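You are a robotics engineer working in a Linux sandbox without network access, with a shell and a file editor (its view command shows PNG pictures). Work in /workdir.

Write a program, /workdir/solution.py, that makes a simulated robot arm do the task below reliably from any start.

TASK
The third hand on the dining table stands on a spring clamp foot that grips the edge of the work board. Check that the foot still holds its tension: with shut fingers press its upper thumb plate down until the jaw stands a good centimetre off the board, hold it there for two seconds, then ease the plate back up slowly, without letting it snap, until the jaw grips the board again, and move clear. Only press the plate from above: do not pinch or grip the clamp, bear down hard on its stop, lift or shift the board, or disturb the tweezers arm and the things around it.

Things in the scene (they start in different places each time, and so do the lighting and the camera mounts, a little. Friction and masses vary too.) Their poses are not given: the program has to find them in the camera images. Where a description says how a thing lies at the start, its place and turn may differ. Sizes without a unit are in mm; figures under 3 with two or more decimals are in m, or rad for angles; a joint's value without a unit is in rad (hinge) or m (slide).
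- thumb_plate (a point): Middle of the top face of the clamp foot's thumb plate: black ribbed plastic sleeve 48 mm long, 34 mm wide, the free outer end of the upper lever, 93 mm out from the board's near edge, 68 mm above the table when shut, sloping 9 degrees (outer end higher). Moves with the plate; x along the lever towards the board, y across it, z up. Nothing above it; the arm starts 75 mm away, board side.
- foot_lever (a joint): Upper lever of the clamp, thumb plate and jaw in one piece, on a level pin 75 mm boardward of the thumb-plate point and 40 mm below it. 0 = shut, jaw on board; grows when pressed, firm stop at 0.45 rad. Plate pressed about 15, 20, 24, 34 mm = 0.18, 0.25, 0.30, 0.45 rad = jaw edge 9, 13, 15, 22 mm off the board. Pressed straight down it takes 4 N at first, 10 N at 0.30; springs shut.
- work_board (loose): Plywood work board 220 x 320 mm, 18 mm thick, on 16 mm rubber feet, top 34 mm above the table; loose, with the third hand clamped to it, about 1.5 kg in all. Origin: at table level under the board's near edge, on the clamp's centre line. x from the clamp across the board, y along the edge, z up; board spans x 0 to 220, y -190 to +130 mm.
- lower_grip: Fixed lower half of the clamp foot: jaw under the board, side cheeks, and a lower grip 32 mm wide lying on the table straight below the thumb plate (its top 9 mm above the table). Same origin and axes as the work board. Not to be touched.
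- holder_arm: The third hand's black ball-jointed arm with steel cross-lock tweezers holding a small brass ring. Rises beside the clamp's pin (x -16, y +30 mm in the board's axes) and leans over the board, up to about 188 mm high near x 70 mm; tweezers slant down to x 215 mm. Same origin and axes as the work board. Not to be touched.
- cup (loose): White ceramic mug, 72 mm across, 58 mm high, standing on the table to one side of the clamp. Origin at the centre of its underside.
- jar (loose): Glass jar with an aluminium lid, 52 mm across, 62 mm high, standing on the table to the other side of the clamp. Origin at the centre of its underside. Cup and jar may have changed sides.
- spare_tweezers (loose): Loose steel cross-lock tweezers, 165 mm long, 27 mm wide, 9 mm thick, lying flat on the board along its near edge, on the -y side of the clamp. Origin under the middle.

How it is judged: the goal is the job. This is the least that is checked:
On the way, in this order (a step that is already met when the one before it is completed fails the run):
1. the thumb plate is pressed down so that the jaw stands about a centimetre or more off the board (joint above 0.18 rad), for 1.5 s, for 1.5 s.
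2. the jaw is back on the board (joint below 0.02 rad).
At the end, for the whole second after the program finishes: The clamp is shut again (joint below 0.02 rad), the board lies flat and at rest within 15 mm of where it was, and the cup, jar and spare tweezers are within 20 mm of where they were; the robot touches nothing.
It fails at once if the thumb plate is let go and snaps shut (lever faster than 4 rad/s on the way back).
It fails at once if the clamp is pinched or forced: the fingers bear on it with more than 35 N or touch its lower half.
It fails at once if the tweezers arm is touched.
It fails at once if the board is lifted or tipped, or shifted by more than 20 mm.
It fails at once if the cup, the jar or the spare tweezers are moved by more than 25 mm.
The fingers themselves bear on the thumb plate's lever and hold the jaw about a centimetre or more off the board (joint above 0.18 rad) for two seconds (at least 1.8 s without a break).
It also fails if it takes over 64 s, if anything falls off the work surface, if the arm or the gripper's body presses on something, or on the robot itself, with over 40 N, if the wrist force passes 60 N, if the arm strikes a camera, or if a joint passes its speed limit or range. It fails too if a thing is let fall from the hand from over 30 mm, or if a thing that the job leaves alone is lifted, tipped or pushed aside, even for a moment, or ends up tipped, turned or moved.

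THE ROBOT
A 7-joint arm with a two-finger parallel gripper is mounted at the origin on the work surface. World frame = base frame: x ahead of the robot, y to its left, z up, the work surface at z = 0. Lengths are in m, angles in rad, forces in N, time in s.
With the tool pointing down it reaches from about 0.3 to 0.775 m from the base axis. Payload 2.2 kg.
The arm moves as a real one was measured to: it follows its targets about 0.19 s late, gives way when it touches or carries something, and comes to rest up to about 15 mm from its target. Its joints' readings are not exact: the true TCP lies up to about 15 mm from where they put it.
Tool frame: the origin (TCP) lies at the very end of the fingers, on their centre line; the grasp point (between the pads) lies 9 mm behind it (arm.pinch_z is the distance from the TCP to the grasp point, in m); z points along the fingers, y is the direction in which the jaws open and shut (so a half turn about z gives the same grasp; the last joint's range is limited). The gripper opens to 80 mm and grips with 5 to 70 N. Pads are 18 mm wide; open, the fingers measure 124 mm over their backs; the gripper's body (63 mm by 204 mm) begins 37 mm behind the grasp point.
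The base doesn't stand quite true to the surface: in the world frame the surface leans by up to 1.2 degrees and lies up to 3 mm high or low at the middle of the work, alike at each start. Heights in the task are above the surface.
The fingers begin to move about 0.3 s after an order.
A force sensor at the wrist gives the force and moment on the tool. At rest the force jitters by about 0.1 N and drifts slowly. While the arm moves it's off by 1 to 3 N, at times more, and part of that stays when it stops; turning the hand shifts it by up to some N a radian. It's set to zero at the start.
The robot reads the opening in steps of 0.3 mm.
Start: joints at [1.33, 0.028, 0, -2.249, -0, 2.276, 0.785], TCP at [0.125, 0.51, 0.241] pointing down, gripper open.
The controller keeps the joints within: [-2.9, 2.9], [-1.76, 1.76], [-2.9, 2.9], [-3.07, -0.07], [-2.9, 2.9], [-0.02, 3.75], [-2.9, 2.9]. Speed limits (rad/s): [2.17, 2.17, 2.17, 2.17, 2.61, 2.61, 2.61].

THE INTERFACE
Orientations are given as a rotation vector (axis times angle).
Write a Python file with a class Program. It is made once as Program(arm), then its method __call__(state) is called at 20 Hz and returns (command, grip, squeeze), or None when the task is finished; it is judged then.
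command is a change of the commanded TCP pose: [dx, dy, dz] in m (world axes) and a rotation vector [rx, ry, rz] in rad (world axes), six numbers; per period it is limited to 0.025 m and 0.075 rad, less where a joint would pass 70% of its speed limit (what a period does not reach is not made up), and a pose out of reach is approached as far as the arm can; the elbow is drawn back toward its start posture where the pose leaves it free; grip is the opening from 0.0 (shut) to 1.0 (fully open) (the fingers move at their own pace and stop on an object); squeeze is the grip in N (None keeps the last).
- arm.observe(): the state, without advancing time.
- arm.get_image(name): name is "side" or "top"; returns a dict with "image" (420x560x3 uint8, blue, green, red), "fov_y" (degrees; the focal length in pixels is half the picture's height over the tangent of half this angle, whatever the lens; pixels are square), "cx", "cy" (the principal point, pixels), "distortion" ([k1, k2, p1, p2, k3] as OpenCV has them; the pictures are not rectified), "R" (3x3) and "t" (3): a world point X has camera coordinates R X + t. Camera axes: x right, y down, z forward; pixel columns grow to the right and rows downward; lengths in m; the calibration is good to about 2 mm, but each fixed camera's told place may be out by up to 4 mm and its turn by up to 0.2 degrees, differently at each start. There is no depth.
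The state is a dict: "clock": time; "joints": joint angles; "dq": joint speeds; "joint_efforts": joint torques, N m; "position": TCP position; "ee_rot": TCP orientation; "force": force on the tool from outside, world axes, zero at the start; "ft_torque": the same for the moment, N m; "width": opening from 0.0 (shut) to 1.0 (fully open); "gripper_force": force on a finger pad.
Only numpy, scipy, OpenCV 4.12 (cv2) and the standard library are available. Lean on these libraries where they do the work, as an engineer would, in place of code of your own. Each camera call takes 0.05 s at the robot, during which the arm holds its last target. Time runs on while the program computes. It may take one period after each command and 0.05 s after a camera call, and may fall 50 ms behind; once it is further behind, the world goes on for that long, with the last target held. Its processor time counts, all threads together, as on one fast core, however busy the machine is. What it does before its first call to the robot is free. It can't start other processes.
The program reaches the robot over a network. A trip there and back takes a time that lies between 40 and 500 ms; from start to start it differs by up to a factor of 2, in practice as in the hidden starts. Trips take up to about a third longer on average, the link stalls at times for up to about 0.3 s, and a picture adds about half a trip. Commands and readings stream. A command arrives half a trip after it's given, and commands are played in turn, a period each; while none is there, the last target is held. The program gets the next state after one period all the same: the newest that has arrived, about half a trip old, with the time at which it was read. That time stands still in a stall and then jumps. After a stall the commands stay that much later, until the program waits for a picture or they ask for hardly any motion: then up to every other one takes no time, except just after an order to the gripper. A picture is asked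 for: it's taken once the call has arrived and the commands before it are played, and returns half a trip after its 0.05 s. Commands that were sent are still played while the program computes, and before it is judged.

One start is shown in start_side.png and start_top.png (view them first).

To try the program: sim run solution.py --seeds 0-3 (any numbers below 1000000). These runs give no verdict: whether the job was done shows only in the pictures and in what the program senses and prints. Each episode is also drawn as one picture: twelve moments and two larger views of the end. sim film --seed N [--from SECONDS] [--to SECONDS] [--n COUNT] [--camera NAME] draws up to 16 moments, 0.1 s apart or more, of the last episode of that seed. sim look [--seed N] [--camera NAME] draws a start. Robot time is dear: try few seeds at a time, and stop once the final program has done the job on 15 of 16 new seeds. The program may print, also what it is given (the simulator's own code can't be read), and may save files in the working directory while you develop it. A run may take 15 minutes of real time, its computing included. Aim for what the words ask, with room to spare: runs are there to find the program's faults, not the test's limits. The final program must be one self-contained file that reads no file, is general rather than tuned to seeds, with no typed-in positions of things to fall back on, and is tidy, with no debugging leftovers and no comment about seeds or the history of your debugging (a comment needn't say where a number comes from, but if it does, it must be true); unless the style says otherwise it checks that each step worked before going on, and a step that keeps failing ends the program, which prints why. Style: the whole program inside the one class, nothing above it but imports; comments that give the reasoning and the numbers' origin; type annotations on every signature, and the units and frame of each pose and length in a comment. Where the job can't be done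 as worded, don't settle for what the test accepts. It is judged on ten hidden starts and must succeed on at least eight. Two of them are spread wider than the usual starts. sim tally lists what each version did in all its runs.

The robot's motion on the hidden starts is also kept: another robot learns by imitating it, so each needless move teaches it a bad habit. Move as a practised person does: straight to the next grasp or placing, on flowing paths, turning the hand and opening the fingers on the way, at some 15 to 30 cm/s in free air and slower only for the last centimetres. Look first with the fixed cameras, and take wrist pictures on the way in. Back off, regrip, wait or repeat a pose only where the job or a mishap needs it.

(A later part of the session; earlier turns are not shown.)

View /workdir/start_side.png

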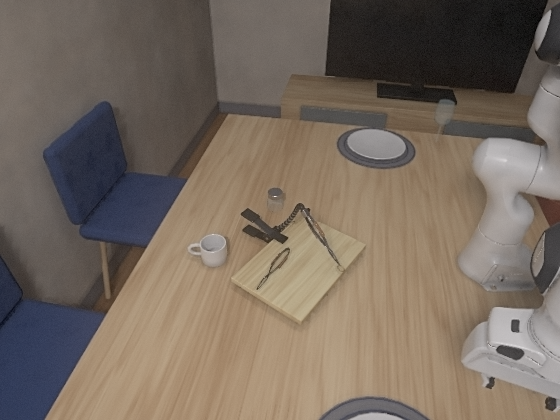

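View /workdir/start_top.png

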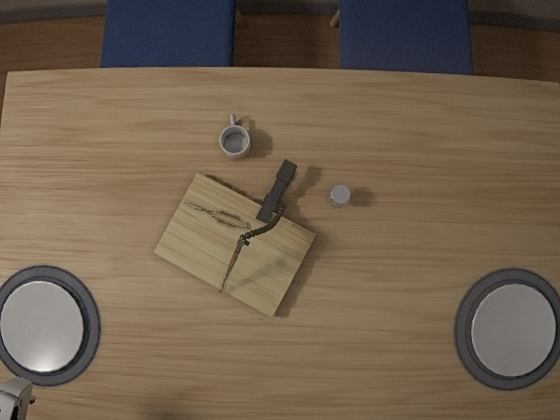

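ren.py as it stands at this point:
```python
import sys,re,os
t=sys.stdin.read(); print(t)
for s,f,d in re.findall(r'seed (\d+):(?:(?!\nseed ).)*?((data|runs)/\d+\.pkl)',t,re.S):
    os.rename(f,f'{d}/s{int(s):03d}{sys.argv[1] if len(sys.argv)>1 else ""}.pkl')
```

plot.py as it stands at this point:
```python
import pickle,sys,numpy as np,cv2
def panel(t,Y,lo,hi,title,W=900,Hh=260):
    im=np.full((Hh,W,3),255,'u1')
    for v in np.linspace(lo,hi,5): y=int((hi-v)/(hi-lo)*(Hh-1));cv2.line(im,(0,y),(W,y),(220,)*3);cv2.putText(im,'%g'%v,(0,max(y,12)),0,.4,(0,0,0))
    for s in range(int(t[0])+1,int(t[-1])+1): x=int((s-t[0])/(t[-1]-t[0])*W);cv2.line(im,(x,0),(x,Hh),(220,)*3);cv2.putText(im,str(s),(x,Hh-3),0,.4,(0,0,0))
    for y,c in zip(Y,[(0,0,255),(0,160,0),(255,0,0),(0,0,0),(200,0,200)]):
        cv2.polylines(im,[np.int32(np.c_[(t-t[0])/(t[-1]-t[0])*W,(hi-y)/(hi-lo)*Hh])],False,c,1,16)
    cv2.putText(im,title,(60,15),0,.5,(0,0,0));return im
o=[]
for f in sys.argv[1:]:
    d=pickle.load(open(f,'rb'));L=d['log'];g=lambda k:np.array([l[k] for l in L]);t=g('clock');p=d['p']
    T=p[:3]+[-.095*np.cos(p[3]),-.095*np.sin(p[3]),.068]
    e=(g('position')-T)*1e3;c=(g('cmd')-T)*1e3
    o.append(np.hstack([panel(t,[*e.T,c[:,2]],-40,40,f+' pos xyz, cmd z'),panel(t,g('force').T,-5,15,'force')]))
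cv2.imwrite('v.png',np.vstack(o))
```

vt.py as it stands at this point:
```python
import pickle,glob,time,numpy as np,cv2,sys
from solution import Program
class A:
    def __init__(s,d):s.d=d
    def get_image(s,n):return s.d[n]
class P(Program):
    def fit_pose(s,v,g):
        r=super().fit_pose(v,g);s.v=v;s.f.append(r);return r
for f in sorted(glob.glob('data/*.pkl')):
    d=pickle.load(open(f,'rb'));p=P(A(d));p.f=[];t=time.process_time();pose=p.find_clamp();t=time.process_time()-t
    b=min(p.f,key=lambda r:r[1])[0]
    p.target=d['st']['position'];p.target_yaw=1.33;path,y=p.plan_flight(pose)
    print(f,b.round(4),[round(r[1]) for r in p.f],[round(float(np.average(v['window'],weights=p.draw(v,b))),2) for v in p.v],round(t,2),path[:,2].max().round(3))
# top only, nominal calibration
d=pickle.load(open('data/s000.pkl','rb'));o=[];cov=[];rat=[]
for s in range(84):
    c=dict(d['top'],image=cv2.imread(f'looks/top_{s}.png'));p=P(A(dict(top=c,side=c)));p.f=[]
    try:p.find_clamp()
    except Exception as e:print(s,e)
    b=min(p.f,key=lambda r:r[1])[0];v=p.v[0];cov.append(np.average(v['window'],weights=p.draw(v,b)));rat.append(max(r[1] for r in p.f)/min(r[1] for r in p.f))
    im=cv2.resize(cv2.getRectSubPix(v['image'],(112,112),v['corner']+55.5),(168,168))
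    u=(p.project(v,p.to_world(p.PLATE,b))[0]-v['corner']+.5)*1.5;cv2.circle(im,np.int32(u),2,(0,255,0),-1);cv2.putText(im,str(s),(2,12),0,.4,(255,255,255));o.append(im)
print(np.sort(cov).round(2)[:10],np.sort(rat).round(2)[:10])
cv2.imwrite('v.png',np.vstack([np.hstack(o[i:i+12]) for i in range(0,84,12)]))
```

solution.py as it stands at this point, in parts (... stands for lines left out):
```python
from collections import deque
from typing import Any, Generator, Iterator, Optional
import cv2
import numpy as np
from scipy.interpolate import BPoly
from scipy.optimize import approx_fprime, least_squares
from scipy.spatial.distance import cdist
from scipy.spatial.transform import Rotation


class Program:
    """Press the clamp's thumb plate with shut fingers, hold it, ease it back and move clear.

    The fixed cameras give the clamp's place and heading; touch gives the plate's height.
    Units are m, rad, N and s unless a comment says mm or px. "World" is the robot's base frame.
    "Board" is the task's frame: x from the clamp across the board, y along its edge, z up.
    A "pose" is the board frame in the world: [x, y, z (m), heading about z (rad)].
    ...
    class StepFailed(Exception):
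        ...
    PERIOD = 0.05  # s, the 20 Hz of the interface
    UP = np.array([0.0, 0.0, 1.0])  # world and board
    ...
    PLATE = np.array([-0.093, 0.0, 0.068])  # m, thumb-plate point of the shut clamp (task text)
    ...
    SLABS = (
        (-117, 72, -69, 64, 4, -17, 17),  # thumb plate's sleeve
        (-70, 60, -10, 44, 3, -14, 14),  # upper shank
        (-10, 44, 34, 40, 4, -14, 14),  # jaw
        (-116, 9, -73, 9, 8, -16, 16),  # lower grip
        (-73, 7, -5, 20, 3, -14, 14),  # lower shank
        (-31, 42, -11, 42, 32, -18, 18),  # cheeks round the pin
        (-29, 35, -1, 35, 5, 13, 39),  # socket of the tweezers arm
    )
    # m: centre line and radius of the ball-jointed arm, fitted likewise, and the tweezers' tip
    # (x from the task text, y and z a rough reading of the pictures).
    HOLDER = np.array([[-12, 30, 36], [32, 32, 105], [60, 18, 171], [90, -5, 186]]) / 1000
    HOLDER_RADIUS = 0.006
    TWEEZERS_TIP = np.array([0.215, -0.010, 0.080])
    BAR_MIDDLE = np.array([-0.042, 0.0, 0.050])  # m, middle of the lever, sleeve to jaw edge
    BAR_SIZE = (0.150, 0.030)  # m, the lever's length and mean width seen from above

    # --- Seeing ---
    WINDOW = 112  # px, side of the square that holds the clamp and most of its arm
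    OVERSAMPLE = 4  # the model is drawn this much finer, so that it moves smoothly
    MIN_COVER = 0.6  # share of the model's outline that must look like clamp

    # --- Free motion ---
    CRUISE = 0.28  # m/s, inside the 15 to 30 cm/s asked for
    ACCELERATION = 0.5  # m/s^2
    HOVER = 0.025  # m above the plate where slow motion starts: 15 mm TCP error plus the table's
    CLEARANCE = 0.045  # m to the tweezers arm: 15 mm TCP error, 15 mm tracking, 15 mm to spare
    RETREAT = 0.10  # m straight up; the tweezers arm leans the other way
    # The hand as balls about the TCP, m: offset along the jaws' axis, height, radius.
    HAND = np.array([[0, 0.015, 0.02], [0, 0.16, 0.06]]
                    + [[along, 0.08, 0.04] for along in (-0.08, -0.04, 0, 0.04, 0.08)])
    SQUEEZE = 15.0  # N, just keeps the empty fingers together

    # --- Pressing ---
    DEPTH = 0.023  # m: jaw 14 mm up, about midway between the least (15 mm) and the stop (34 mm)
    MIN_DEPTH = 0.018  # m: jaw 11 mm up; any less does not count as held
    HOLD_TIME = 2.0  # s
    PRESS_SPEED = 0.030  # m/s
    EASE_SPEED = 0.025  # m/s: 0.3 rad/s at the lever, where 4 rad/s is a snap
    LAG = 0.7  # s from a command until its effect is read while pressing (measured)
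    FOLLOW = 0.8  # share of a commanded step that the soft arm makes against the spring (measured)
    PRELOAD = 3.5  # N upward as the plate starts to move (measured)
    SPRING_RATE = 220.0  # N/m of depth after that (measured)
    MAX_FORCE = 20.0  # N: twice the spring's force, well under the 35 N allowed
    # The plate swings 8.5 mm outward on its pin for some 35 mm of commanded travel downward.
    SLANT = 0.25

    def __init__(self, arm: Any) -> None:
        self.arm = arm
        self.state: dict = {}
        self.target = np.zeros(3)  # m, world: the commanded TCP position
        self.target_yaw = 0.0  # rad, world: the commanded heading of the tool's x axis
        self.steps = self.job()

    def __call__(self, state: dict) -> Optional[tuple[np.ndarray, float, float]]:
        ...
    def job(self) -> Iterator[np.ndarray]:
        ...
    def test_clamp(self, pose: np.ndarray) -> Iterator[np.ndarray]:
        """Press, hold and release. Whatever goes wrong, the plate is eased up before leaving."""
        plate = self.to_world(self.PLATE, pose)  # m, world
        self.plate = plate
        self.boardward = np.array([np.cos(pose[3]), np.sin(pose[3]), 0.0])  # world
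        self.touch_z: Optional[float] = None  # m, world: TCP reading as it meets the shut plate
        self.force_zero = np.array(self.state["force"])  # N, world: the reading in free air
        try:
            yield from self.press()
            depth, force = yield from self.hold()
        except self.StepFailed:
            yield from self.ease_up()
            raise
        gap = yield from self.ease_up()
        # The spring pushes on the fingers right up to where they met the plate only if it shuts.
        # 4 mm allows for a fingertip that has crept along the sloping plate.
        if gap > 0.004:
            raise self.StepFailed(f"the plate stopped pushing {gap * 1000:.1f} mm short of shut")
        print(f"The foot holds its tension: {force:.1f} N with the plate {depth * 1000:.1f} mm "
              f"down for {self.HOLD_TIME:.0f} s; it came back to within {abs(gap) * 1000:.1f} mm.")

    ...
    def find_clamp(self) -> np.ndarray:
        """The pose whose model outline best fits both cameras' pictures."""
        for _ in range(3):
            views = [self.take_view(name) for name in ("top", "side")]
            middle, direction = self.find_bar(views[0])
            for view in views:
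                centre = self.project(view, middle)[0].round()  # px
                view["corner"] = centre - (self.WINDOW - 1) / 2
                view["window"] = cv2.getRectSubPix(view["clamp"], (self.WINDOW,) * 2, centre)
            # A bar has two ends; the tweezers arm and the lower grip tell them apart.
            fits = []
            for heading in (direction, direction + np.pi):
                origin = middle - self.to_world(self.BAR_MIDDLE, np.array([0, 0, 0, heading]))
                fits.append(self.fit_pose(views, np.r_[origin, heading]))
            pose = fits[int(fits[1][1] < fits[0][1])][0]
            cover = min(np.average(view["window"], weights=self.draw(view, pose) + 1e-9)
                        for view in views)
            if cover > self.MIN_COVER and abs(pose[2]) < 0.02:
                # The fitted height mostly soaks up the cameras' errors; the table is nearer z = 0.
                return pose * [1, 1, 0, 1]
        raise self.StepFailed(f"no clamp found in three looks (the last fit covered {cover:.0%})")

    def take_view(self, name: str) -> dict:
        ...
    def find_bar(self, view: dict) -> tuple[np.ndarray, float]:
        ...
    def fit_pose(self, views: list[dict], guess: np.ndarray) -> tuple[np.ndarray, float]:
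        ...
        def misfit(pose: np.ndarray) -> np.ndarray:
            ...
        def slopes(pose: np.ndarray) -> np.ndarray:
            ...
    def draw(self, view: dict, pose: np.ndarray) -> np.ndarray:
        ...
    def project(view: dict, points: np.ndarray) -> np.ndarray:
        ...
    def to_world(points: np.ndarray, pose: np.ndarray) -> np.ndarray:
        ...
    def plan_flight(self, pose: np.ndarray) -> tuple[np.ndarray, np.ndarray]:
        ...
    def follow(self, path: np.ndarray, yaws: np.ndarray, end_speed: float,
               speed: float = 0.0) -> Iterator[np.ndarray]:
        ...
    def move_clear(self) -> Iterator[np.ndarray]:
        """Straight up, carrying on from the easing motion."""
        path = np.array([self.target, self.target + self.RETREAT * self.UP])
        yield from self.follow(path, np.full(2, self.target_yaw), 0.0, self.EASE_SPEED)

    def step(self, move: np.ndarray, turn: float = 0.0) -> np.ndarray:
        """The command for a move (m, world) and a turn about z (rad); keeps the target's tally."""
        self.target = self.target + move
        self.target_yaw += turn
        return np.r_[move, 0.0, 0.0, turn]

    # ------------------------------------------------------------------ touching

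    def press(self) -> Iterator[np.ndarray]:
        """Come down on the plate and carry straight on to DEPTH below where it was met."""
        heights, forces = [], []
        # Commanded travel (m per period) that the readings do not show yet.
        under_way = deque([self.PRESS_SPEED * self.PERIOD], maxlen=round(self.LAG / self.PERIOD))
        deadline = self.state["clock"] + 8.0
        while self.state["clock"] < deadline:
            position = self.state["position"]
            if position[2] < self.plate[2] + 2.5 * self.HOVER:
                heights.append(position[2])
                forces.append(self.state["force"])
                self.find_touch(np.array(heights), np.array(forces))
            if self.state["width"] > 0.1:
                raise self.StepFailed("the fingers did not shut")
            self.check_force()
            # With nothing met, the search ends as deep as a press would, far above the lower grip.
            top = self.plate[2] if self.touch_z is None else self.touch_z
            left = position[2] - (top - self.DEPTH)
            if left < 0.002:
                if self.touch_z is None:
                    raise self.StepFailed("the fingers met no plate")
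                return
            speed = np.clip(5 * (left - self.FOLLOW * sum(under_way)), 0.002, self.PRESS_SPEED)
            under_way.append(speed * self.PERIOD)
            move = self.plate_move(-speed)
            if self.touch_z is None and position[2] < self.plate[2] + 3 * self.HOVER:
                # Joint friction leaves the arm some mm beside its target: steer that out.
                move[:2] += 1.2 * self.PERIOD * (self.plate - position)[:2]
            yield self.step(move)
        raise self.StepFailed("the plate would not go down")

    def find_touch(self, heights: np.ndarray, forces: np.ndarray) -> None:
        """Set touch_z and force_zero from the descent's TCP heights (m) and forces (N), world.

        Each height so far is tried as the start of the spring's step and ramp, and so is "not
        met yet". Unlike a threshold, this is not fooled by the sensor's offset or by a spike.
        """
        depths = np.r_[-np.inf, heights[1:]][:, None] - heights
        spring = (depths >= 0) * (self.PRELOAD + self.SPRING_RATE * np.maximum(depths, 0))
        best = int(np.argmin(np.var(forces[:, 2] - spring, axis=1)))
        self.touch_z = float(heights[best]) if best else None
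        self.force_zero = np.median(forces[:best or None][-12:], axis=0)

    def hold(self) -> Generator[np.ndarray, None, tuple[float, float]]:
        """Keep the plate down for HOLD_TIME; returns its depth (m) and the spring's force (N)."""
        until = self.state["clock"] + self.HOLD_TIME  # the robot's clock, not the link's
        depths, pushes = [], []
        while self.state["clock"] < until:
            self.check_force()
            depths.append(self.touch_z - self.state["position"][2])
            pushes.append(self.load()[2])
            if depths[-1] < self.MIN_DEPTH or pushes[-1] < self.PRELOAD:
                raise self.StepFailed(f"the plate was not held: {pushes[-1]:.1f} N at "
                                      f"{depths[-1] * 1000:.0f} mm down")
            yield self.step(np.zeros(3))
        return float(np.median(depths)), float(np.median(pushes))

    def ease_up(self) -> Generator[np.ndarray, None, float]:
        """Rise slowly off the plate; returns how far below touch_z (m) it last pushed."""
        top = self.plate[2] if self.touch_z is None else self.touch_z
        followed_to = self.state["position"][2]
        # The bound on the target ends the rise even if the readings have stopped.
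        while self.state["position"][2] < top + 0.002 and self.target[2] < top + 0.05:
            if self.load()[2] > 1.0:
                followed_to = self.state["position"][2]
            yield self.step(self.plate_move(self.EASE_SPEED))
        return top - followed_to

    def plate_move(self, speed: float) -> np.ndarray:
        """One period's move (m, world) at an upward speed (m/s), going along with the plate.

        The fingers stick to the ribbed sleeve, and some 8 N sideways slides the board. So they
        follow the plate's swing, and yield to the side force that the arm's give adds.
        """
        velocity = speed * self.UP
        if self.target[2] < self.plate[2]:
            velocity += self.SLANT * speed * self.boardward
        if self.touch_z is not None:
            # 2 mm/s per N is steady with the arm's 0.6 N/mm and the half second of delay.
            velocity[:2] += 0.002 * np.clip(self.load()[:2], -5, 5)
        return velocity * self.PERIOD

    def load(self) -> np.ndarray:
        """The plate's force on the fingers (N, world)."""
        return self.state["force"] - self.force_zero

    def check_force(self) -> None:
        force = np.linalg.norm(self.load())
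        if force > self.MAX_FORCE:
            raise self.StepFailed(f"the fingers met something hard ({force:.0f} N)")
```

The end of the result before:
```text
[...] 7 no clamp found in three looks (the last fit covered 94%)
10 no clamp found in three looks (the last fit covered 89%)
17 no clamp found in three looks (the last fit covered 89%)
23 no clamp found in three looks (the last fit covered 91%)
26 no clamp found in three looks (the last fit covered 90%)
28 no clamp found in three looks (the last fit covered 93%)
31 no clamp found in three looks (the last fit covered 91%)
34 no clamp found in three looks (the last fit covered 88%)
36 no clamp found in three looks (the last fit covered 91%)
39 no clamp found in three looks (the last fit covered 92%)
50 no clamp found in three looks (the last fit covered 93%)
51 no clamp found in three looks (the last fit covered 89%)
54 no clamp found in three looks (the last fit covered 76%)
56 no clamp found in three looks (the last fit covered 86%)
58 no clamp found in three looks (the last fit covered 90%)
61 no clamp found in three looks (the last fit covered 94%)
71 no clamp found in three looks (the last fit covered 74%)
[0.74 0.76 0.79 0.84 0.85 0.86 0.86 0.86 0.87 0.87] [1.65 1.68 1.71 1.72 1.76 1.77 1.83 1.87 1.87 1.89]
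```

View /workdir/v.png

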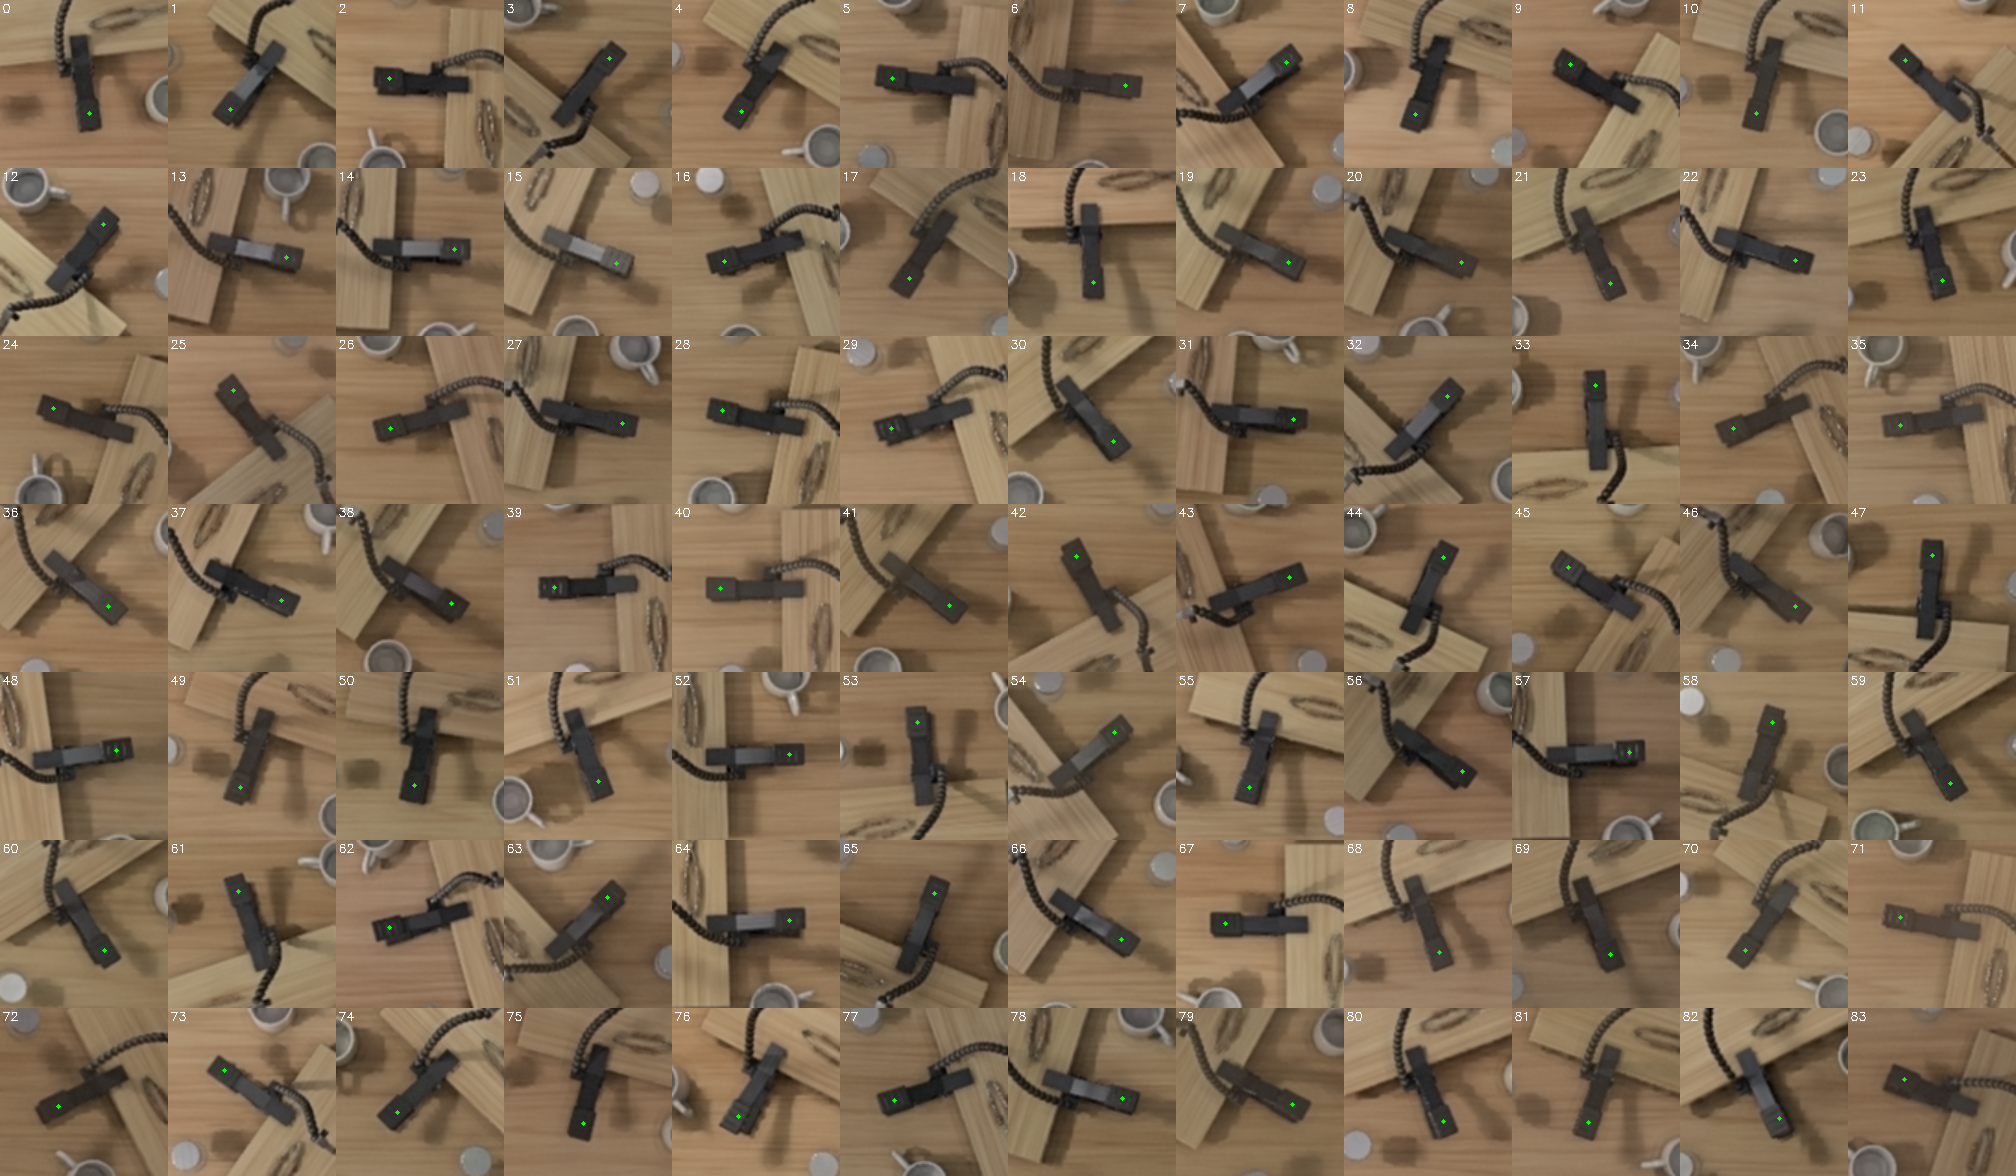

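```bash
cd /workdir; cat > mkdev.py <<'E'
s=open('solution.py').read().replace('class Program:','class Base:')
s+='''
import pickle,time
class Program(Base):
    def __init__(s,arm):
        super().__init__(arm);s.log=[];s.pics=[];s.ph='fly'
    def snap(s):
        d={n:s.arm.get_image(n) for n in('top','side')};d['st']=s.arm.observe();s.pics.append(d)
    def take_view(s,n):
        v=super().take_view(n)
        if n=='top':s.pics.append({'st':s.state})
        s.pics[-1][n]={k:v[k] for k in v if k not in('grey','clamp')};return v
    def find_clamp(s):
        s.p=super().find_clamp();return s.p
    def hold(s):
        s.ph='hold';r=yield from super().hold();s.snap();s.ph='up';return r
    def move_clear(s):
        yield from super().move_clear()
        for _ in range(10): yield np.zeros(6)
        s.snap()
    def __call__(s,st):
        r=super().__call__(st)
        s.log.append(dict(st,cmd=s.target.copy(),ph=s.ph,tz=getattr(s,'touch_z',None)))
        if r is None:
            f='runs/%d.pkl'%time.time_ns();print(s.p.round(3),s.touch_z,f);pickle.dump(dict(log=s.log,pics=s.pics,p=s.p),open(f,'wb'))
        return r
'''
open('dev.py','w').write(s)
E
sed -i 's/-\.095/-.093/g; s/panel(t,g(.force.).T,-5,15/panel(t,g("force").T,-8,12/' plot.py
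sed -i 's/MIN_COVER = 0.6 /MIN_COVER = 0.5 /' solution.py
python3 mkdev.py; sim run dev.py --seeds 0,11,33,71 | python3 ren.py b; python3 plot.py runs/*b.pkl; sim tally | tail -2
```

View /workdir/v.png

```text
seed 0: ran (16.0 s, 0.05 s of it while the program computed)
  peaks (forces smoothed over 0.04 s; joint_speed as a share of its limit): {'wrist_N': 8.54, 'joint_speed': 0.31}
  printed:
    The foot holds its tension: 6.6 N with the plate 21.9 mm down for 2 s; it came back to within 0.1 mm.
    [ 0.628 -0.065 -0.     0.123] 0.07349156308732531 runs/1799213930980896646.pkl
seed 11: ran (16.26 s, 0.06 s of it while the program computed)
  peaks (forces smoothed over 0.04 s; joint_speed as a share of its limit): {'wrist_N': 6.89, 'joint_speed': 0.29}
  printed:
    The foot holds its tension: 6.1 N with the plate 22.6 mm down for 2 s; it came back to within 0.4 mm.
    [0.608 0.145 0.    3.982] 0.07443364292067163 runs/1799213930321442815.pkl
seed 33: ran (17.66 s, 0.07 s of it while the program computed)
  peaks (forces smoothed over 0.04 s; joint_speed as a share of its limit): {'wrist_N': 7.25, 'joint_speed': 0.32}
  printed:
    The foot holds its tension: 6.8 N with the plate 22.1 mm down for 2 s; it came back to within 3.6 mm.
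    [ 0.611 -0.053 -0.     3.212] 0.07235011101976371 runs/1799213932199154583.pkl
seed 71: ran (15.37 s, 0.09 s of it while the program computed)
  peaks (forces smoothed over 0.04 s; joint_speed as a share of its limit): {'wrist_N': 7.18, 'joint_speed': 0.3}
  printed:
    The foot holds its tension: 5.6 N with the plate 22.2 mm down for 2 s; it came back to within 0.7 mm.
    [ 0.544 -0.027  0.     4.543] 0.07548714154932432 runs/1799213929509375324.pkl
seed 0 drawn, picture: /workdir/pics/film_18_0.png
seed 11 drawn, picture: /workdir/pics/film_18_11.png
seed 33 drawn, picture: /workdir/pics/film_18_33.png
seed 71 drawn, picture: /workdir/pics/film_18_71.png
4 run

version 4, dev.py: 4 runs, on seeds 0,11,33,71; peak wrist force 8 N, highest fall 0 mm, largest shift of a thing to be left alone 0 mm
The program as it stands hasn't run.
```

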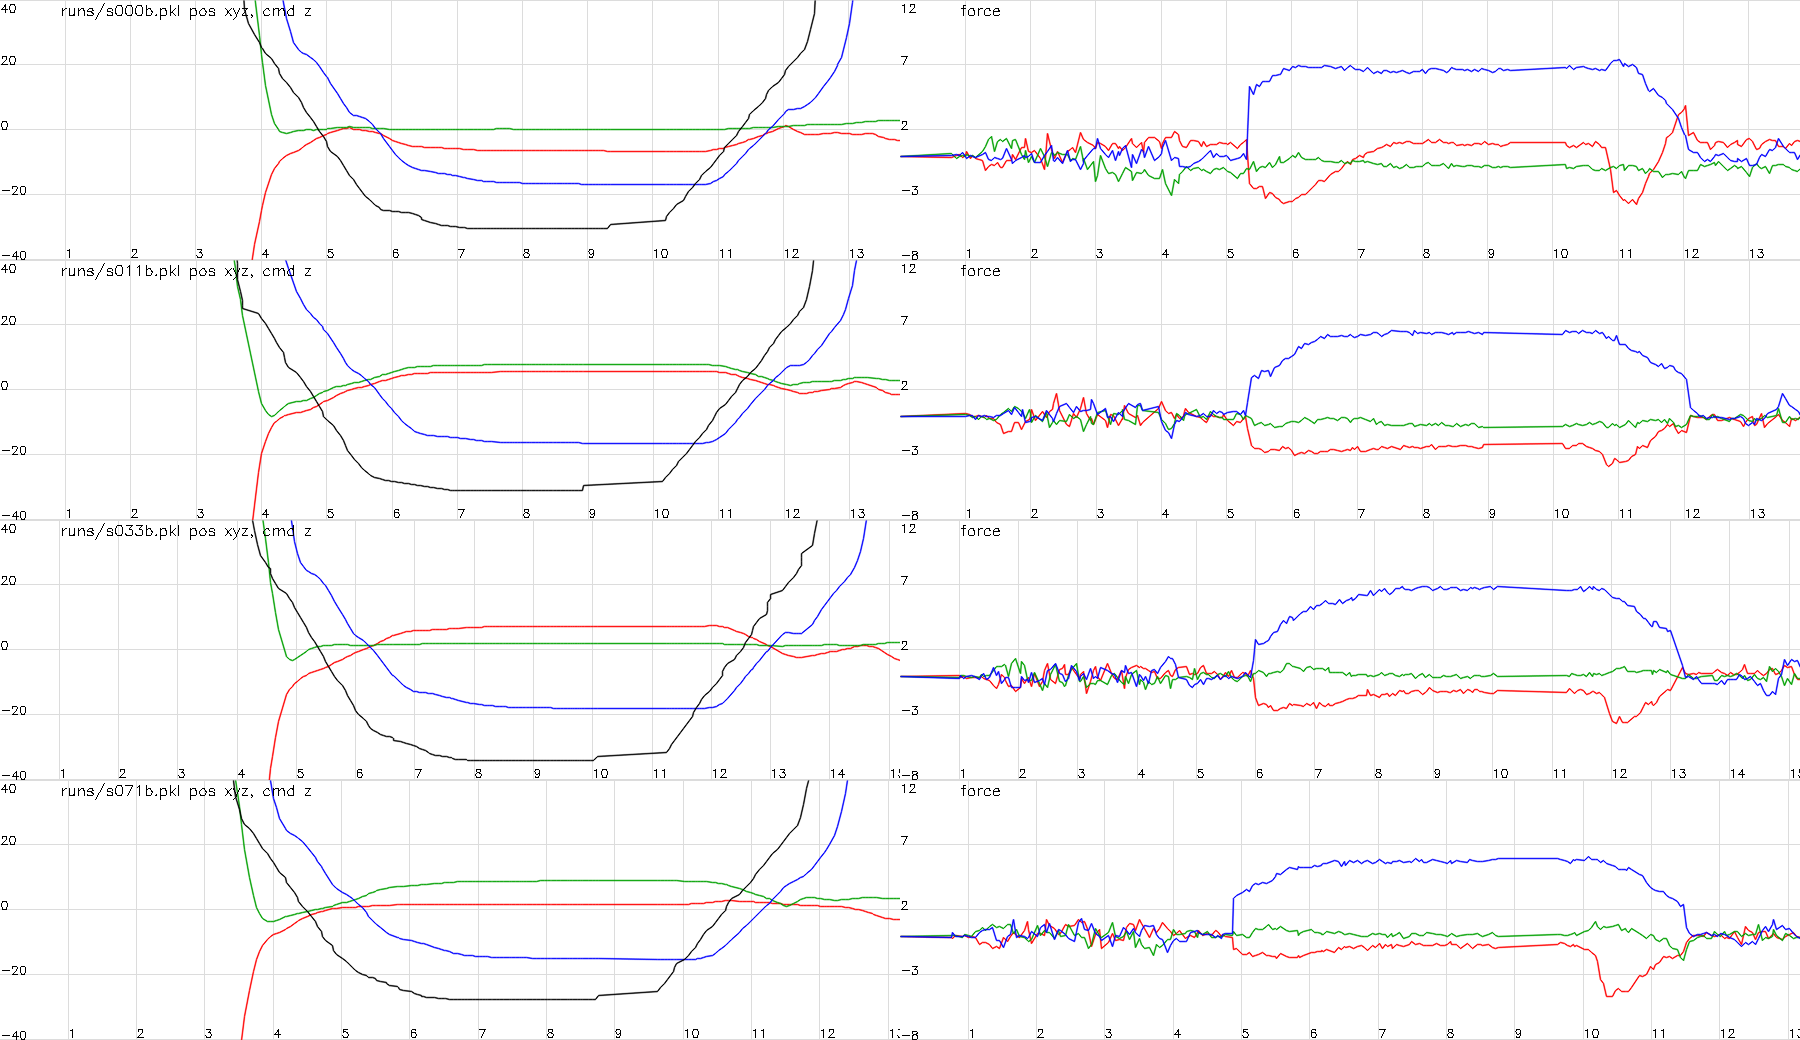

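```bash
cd /workdir; cat > chk.py <<'E'
import pickle,sys,numpy as np,cv2
from solution import Program as P
rows=[]
class A:
    def __init__(s,d):s.d=d
    def get_image(s,n):return s.d[n]
def lever(a):
    pts=np.array([[-117,-17,72],[-117,17,72],[-69,17,64],[-10,14,44],[34,14,40],[34,-14,40],[-10,-14,44],[-69,-17,64]])/1e3-[-.018,0,.028]
    c,s=np.cos(a),np.sin(a);return pts@np.array([[c,0,s],[0,1,0],[-s,0,c]])+[-.018,0,.028]
for f in sys.argv[1:]:
    D=pickle.load(open(f,'rb'));p=D['p'];o=[]
    pr=P(A(D['pics'][0]));v=pr.take_view('side');cen=P.project(v,P.to_world(P.BAR_MIDDLE,p))[0].round();v['corner']=cen-55.5;v['window']=cv2.getRectSubPix(v['clamp'],(112,112),cen)
    q=pr.fit_pose([v],p)[0]
    for k,angs in((0,[0]),(1,[]),(1,[0,.28]),(2,[0])):
        c=D['pics'][k]['side'];w=36;K=6;u=np.int32(cen)-w
        im=cv2.resize((255*(c['image'][u[1]:u[1]+2*w,u[0]:u[0]+2*w]/255)**.7).astype('u1'),None,fx=K,fy=K,interpolation=cv2.INTER_CUBIC)
        for a in angs: cv2.polylines(im,[np.int32((P.project(c,P.to_world(lever(a),q))-u+.5)*K)],True,(0,0,255) if a else (0,255,0))
        o.append(im)
    rows.append(np.hstack(o))
    c=D['pics'][0]['side'];t=D['pics'][0]['top']
    ims=[]
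    for c in(D['pics'][0]['side'],D['pics'][0]['top']):
        im=cv2.resize(c['image'],None,fx=2,fy=2);cv2.polylines(im,[np.int32((P.project(c,P.to_world(np.vstack([P.HOLDER,P.TWEEZERS_TIP]),p))+.5)*2)],False,(0,255,0));ims.append(im[100:700,200:800])
    cv2.imwrite(f.replace('.pkl','.png'),np.hstack(ims))
cv2.imwrite('v.png',np.vstack(rows))
E
python3 chk.py runs/*b.pkl; python3 -c "
import cv2,numpy as np;cv2.imwrite('w.png',np.vstack([cv2.imread(f'runs/s{s}b.png') for s in('000','033')]))"
```

View /workdir/v.png

View /workdir/w.png

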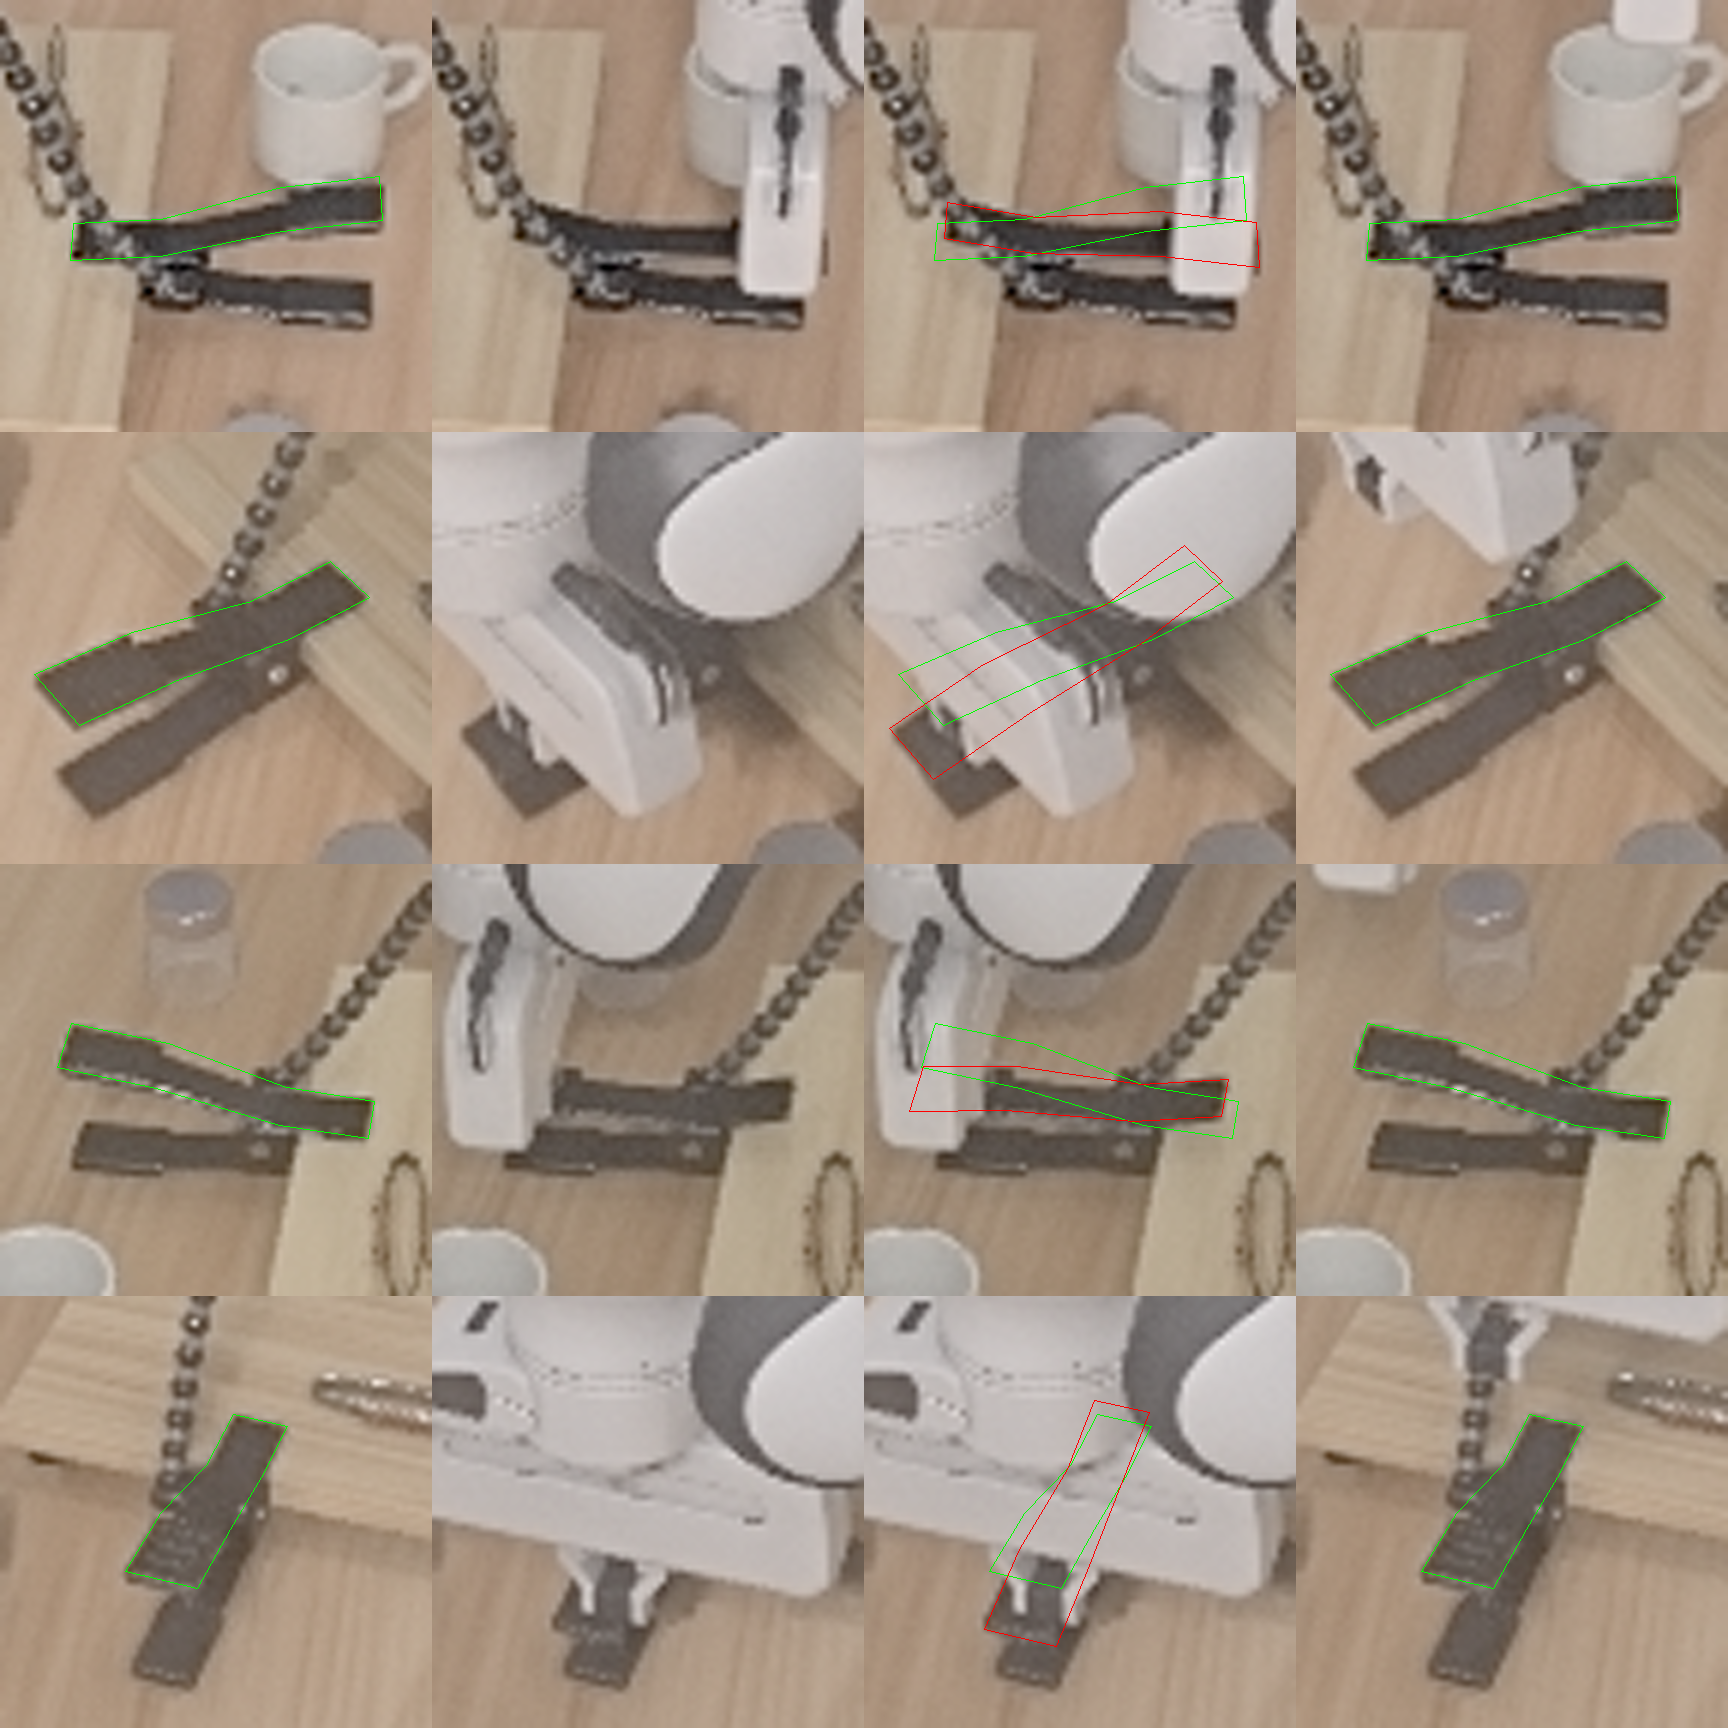

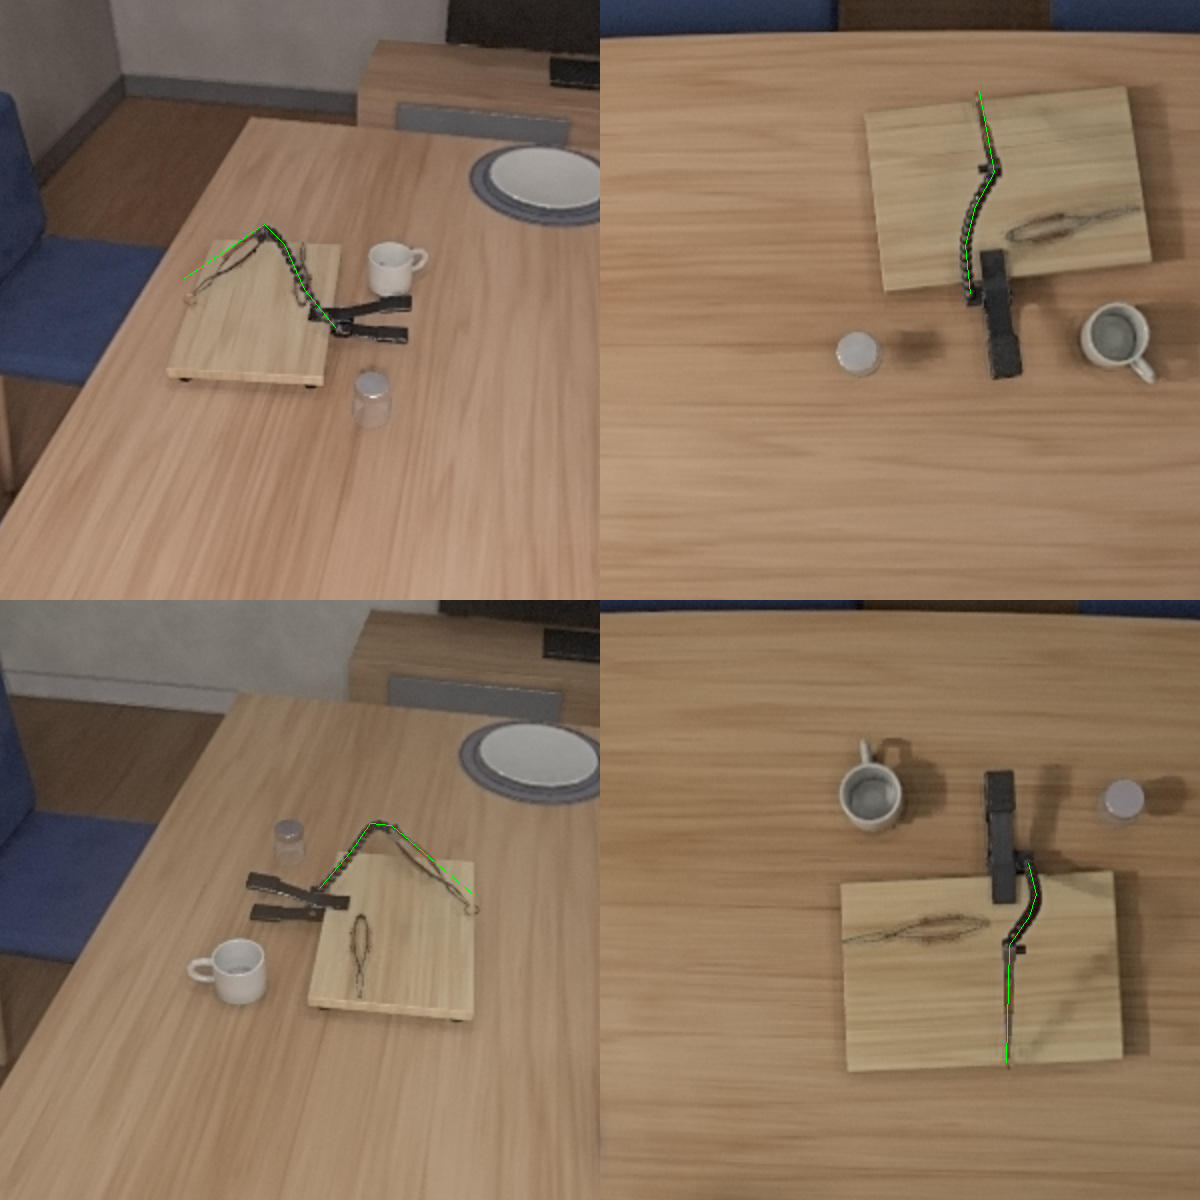

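```bash
cd /workdir; python3 - <<'E'
s=open('solution.py').read()
def rep(a,b):
    global s
    assert s.count(a)==1,a
    s=s.replace(a,b)
rep("-0.010, 0.080]","-0.010, 0.060]")
rep("""    DEPTH = 0.023  # m: jaw 14 mm up, about midway between the least (15 mm) and the stop (34 mm)
""","""    DEPTH = 0.024  # m: jaw 15 mm up, midway between the least depth (15 mm) and the stop (34 mm)
""")
rep("LAG = 0.7  # s from a command until its effect is read while pressing (measured)","LAG = 0.65  # s from a command until its effect is read: the link plus the loaded arm's delay")
rep("PRELOAD = 3.5  # N upward as the plate starts to move (measured)","PRELOAD = 3.0  # N upward as the plate starts to move along its swing (measured)")
rep("SPRING_RATE = 220.0","SPRING_RATE = 150.0")
rep("""        self.steps = self.job()
""","""        self.plate = np.zeros(3)  # m, world: the thumb-plate point as the cameras see it
        self.boardward = np.zeros(3)  # world: unit vector along the lever towards the board
        self.touch_z: Optional[float] = None  # m, world: TCP reading as it meets the shut plate
        self.force_zero = np.zeros(3)  # N, world: what the sensor reads in free air
        self.steps = self.job()
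""")
rep("""        plate = self.to_world(self.PLATE, pose)  # m, world
        self.plate = plate
        self.boardward = np.array([np.cos(pose[3]), np.sin(pose[3]), 0.0])  # world
        self.touch_z: Optional[float] = None  # m, world: TCP reading as it meets the shut plate
        self.force_zero = np.array(self.state["force"])  # N, world: the reading in free air
""","""        self.plate = self.to_world(self.PLATE, pose)
        self.boardward = np.array([np.cos(pose[3]), np.sin(pose[3]), 0.0])
        self.touch_z = None
        self.force_zero = np.array(self.state["force"])
""")
rep("""it came back to within {abs(gap) * 1000:.1f} mm.")""","""it came back to within {gap * 1000:.1f} mm.")""")
rep("""            cover = min(np.average(view["window"], weights=self.draw(view, pose) + 1e-9)
                        for view in views)
""","""            cover = np.mean([np.average(view["window"], weights=self.draw(view, pose) + 1e-9)
                             for view in views])
""")
rep("""        \"\"\"Straight up, carrying on from the easing motion.\"\"\"
        path = np.array([self.target, self.target + self.RETREAT * self.UP])
        yield from self.follow(path, np.full(2, self.target_yaw), 0.0, self.EASE_SPEED)
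""","""        \"\"\"Straight up, carrying on from the easing motion.\"\"\"
        path = np.array([self.target, self.target + self.RETREAT * self.UP])
        yield from self.follow(path, np.full(2, self.target_yaw), 0.0, self.EASE_SPEED)
        deadline = self.state["clock"] + 2.0
        while self.state["position"][2] < self.plate[2] + self.RETREAT / 2:
            if self.state["clock"] > deadline:
                print("Stopped: the hand did not rise clear of the clamp")
                return
            yield self.step(np.zeros(3))
""")
a=s.index("    def press(");b=s.index("    def find_touch")
s=s[:a]+'''    def press(self) -> Iterator[np.ndarray]:
        """Come down on the plate and carry straight on to DEPTH below where it was met."""
        if self.state["width"] > 0.1:
            raise self.StepFailed("the fingers did not shut")
        heights, forces = [], []
        # Commanded travel (m per period) that the readings do not show yet. Allowing for it
        # keeps the late, soft arm from running on to the lever's stop.
        under_way = deque([self.PRESS_SPEED * self.PERIOD], maxlen=round(self.LAG / self.PERIOD))
        deadline = self.state["clock"] + 8.0  # s: a press takes about 3
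        while self.state["clock"] < deadline:
            position = self.state["position"]
            offset = position - self.plate  # m, world
            if offset[2] < 0.06:  # from here on the arm is slow enough for a quiet force reading
                heights.append(position[2])
                forces.append(self.state["force"])
                self.find_touch(np.array(heights), np.array(forces))
            self.check_force()
            # With nothing met, the search ends as deep as a press would, far above the lower grip.
            left = position[2] - (self.shut_height() - self.DEPTH)
            if left < 0.003:  # the arm runs on by about that much
                if self.touch_z is None:
                    raise self.StepFailed("the fingers met no plate")
                return
            speed = np.clip(5 * (left - self.FOLLOW * sum(under_way)), 0.005, self.PRESS_SPEED)
            under_way.append(speed * self.PERIOD)
            move = self.plate_move(-speed)
            if self.touch_z is None and offset[2] < 0.075:
                if offset[2] < self.HOVER / 2 and np.linalg.norm(offset[:2]) > 0.02:
                    raise self.StepFailed("the arm did not get over the plate")
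                # Joint friction leaves the arm some mm beside its target. A gain of 1.2/s steers
                # that out without ringing, given half a second of delay.
                move[:2] -= 1.2 * self.PERIOD * offset[:2]
            yield self.step(move)
        raise self.StepFailed("the plate would not go down")

'''+s[b:]
rep("pushes[-1] < self.PRELOAD:","pushes[-1] < self.PRELOAD / 2:")
a=s.index("    def ease_up(");b=s.index("    def plate_move")
s=s[:a]+'''    def ease_up(self) -> Generator[np.ndarray, None, float]:
        """Rise slowly off the plate; returns how far short of shut (m) it stopped pushing."""
        top = self.shut_height()
        parted_at = np.inf  # m, world: lowest TCP reading since the plate last pushed
        # The bound on the target ends the rise even if the readings have stopped.
        while self.state["position"][2] < top + 0.002 and self.target[2] < top + 0.05:
            pushing = self.load()[2] > self.PRELOAD / 3
            parted_at = np.inf if pushing else min(parted_at, self.state["position"][2])
            yield self.step(self.plate_move(self.EASE_SPEED))
        return max(0.0, top - min(parted_at, self.state["position"][2]))

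'''+s[b:]
rep('''    def load(self)''','''    def shut_height(self) -> float:
        """The TCP's height (m, world) on the shut plate: as felt, or until then as seen."""
        return self.plate[2] if self.touch_z is None else self.touch_z

    def load(self)''')
rep('''    def check_force(self) -> None:
''','''    def check_force(self) -> None:
        """End the step before the clamp, or anything else, is forced."""
''')
rep("MAX_FORCE = 20.0  # N: twice the spring's force,","MAX_FORCE = 20.0  # N: twice the spring's force at DEPTH,")
open('solution.py','w').write(s)
E
cat > st.py <<'E'
import pickle,numpy as np,cv2
from solution import Program
from scipy.optimize import least_squares
class A:
    def __init__(s,d):s.d=d
    def get_image(s,n):return s.d[n]
class P(Program):
    def fit_pose(s,v,g):
        r=super().fit_pose(v,g);s.f.append(r);return r
d=pickle.load(open('data/s000.pkl','rb'));R=[]
for s in range(84):
    c=dict(d['top'],image=cv2.imread(f'looks/top_{s}.png'));p=P(A(dict(top=c,side=c)));p.f=[]
    try:p.find_clamp()
    except Exception as e:pass
    b=min(p.f,key=lambda r:r[1])[0]*[1,1,0,1];T=p.to_world(p.PLATE,b);p.target=d['st']['position'];p.target_yaw=1.33;path,y=p.plan_flight(b)
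    R.append((s,*T[:2],np.hypot(*T[:2]),np.degrees(b[3]),path[:,2].max(),np.hypot(*path[:,:2].T).min()))
R=np.array(R);np.set_printoptions(suppress=True,precision=3)
for k in(2,3,5):print(R[np.argsort(R[:,k])][[0,1,2,-3,-2,-1]])
print(R[:,6].min())
# planner over a much wider spread
rng=np.random.default_rng(0);H=[]
for i in range(1500):
    r,a,h=rng.uniform(.33,.78),rng.uniform(-.8,.8),rng.uniform(0,6.3)
    b=np.array([r*np.cos(a)+.093*np.cos(h),r*np.sin(a)+.093*np.sin(h),0,h])
    try:path,y=p.plan_flight(b);H.append((path[:,2].max(),np.hypot(*path[:,:2].T).min()))
    except Exception as e:print(e,b)
H=np.array(H);print(H.max(0),H.min(0))
# wrist height above the TCP
def fk(q):
    T=np.eye(4);o=[]
    for (a,dd,al),t in zip([(0,.333,0),(0,0,-90),(0,.316,90),(.0825,0,90),(-.0825,.384,-90),(0,0,90),(.088,0,90)],q):
        al=np.radians(al);ca,sa,c,s=np.cos(al),np.sin(al),np.cos(t),np.sin(t)
        T=T@np.array([[c,-s,0,a],[s*ca,c*ca,-sa,-sa*dd],[s*sa,c*sa,ca,ca*dd],[0,0,0,1]]);o.append(T)
    return o
print(fk(d['st']['joints'])[6][:3,3]-d['st']['position'])
E
python3 st.py
```

```text
[[ 43.      0.577  -0.396   0.7   109.25    0.277   0.37 ]
 [ 46.      0.49   -0.342   0.597  50.549   0.242   0.365]
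 [ 56.      0.553  -0.32    0.639  53.      0.242   0.379]
 [ 62.      0.65    0.298   0.715 285.123   0.242   0.52 ]
 [  1.      0.485   0.301   0.571 325.522   0.242   0.504]
 [ 76.      0.56    0.333   0.651 333.942   0.242   0.52 ]]
[[ 49.      0.404   0.143   0.429 342.723   0.242   0.412]
 [ 75.      0.423  -0.118   0.439 344.15    0.242   0.37 ]
 [ 69.      0.422  -0.153   0.449  20.33    0.242   0.366]
 [ 33.      0.723  -0.071   0.727 182.406   0.242   0.454]
 [ 54.      0.729  -0.053   0.731 128.511   0.263   0.459]
 [ 42.      0.732  -0.024   0.733 209.884   0.242   0.466]]
[[  0.      0.537  -0.075   0.542   6.203   0.242   0.411]
 [  1.      0.485   0.301   0.571 325.522   0.242   0.504]
 [  2.      0.704   0.092   0.71  267.617   0.242   0.487]
 [ 54.      0.729  -0.053   0.731 128.511   0.263   0.459]
 [ 32.      0.673  -0.062   0.676 135.091   0.277   0.444]
 [ 43.      0.577  -0.396   0.7   109.25    0.277   0.37 ]]
0.356087486268352
[0.277 0.525] [0.242 0.267]
[-0.    -0.     0.219]
```

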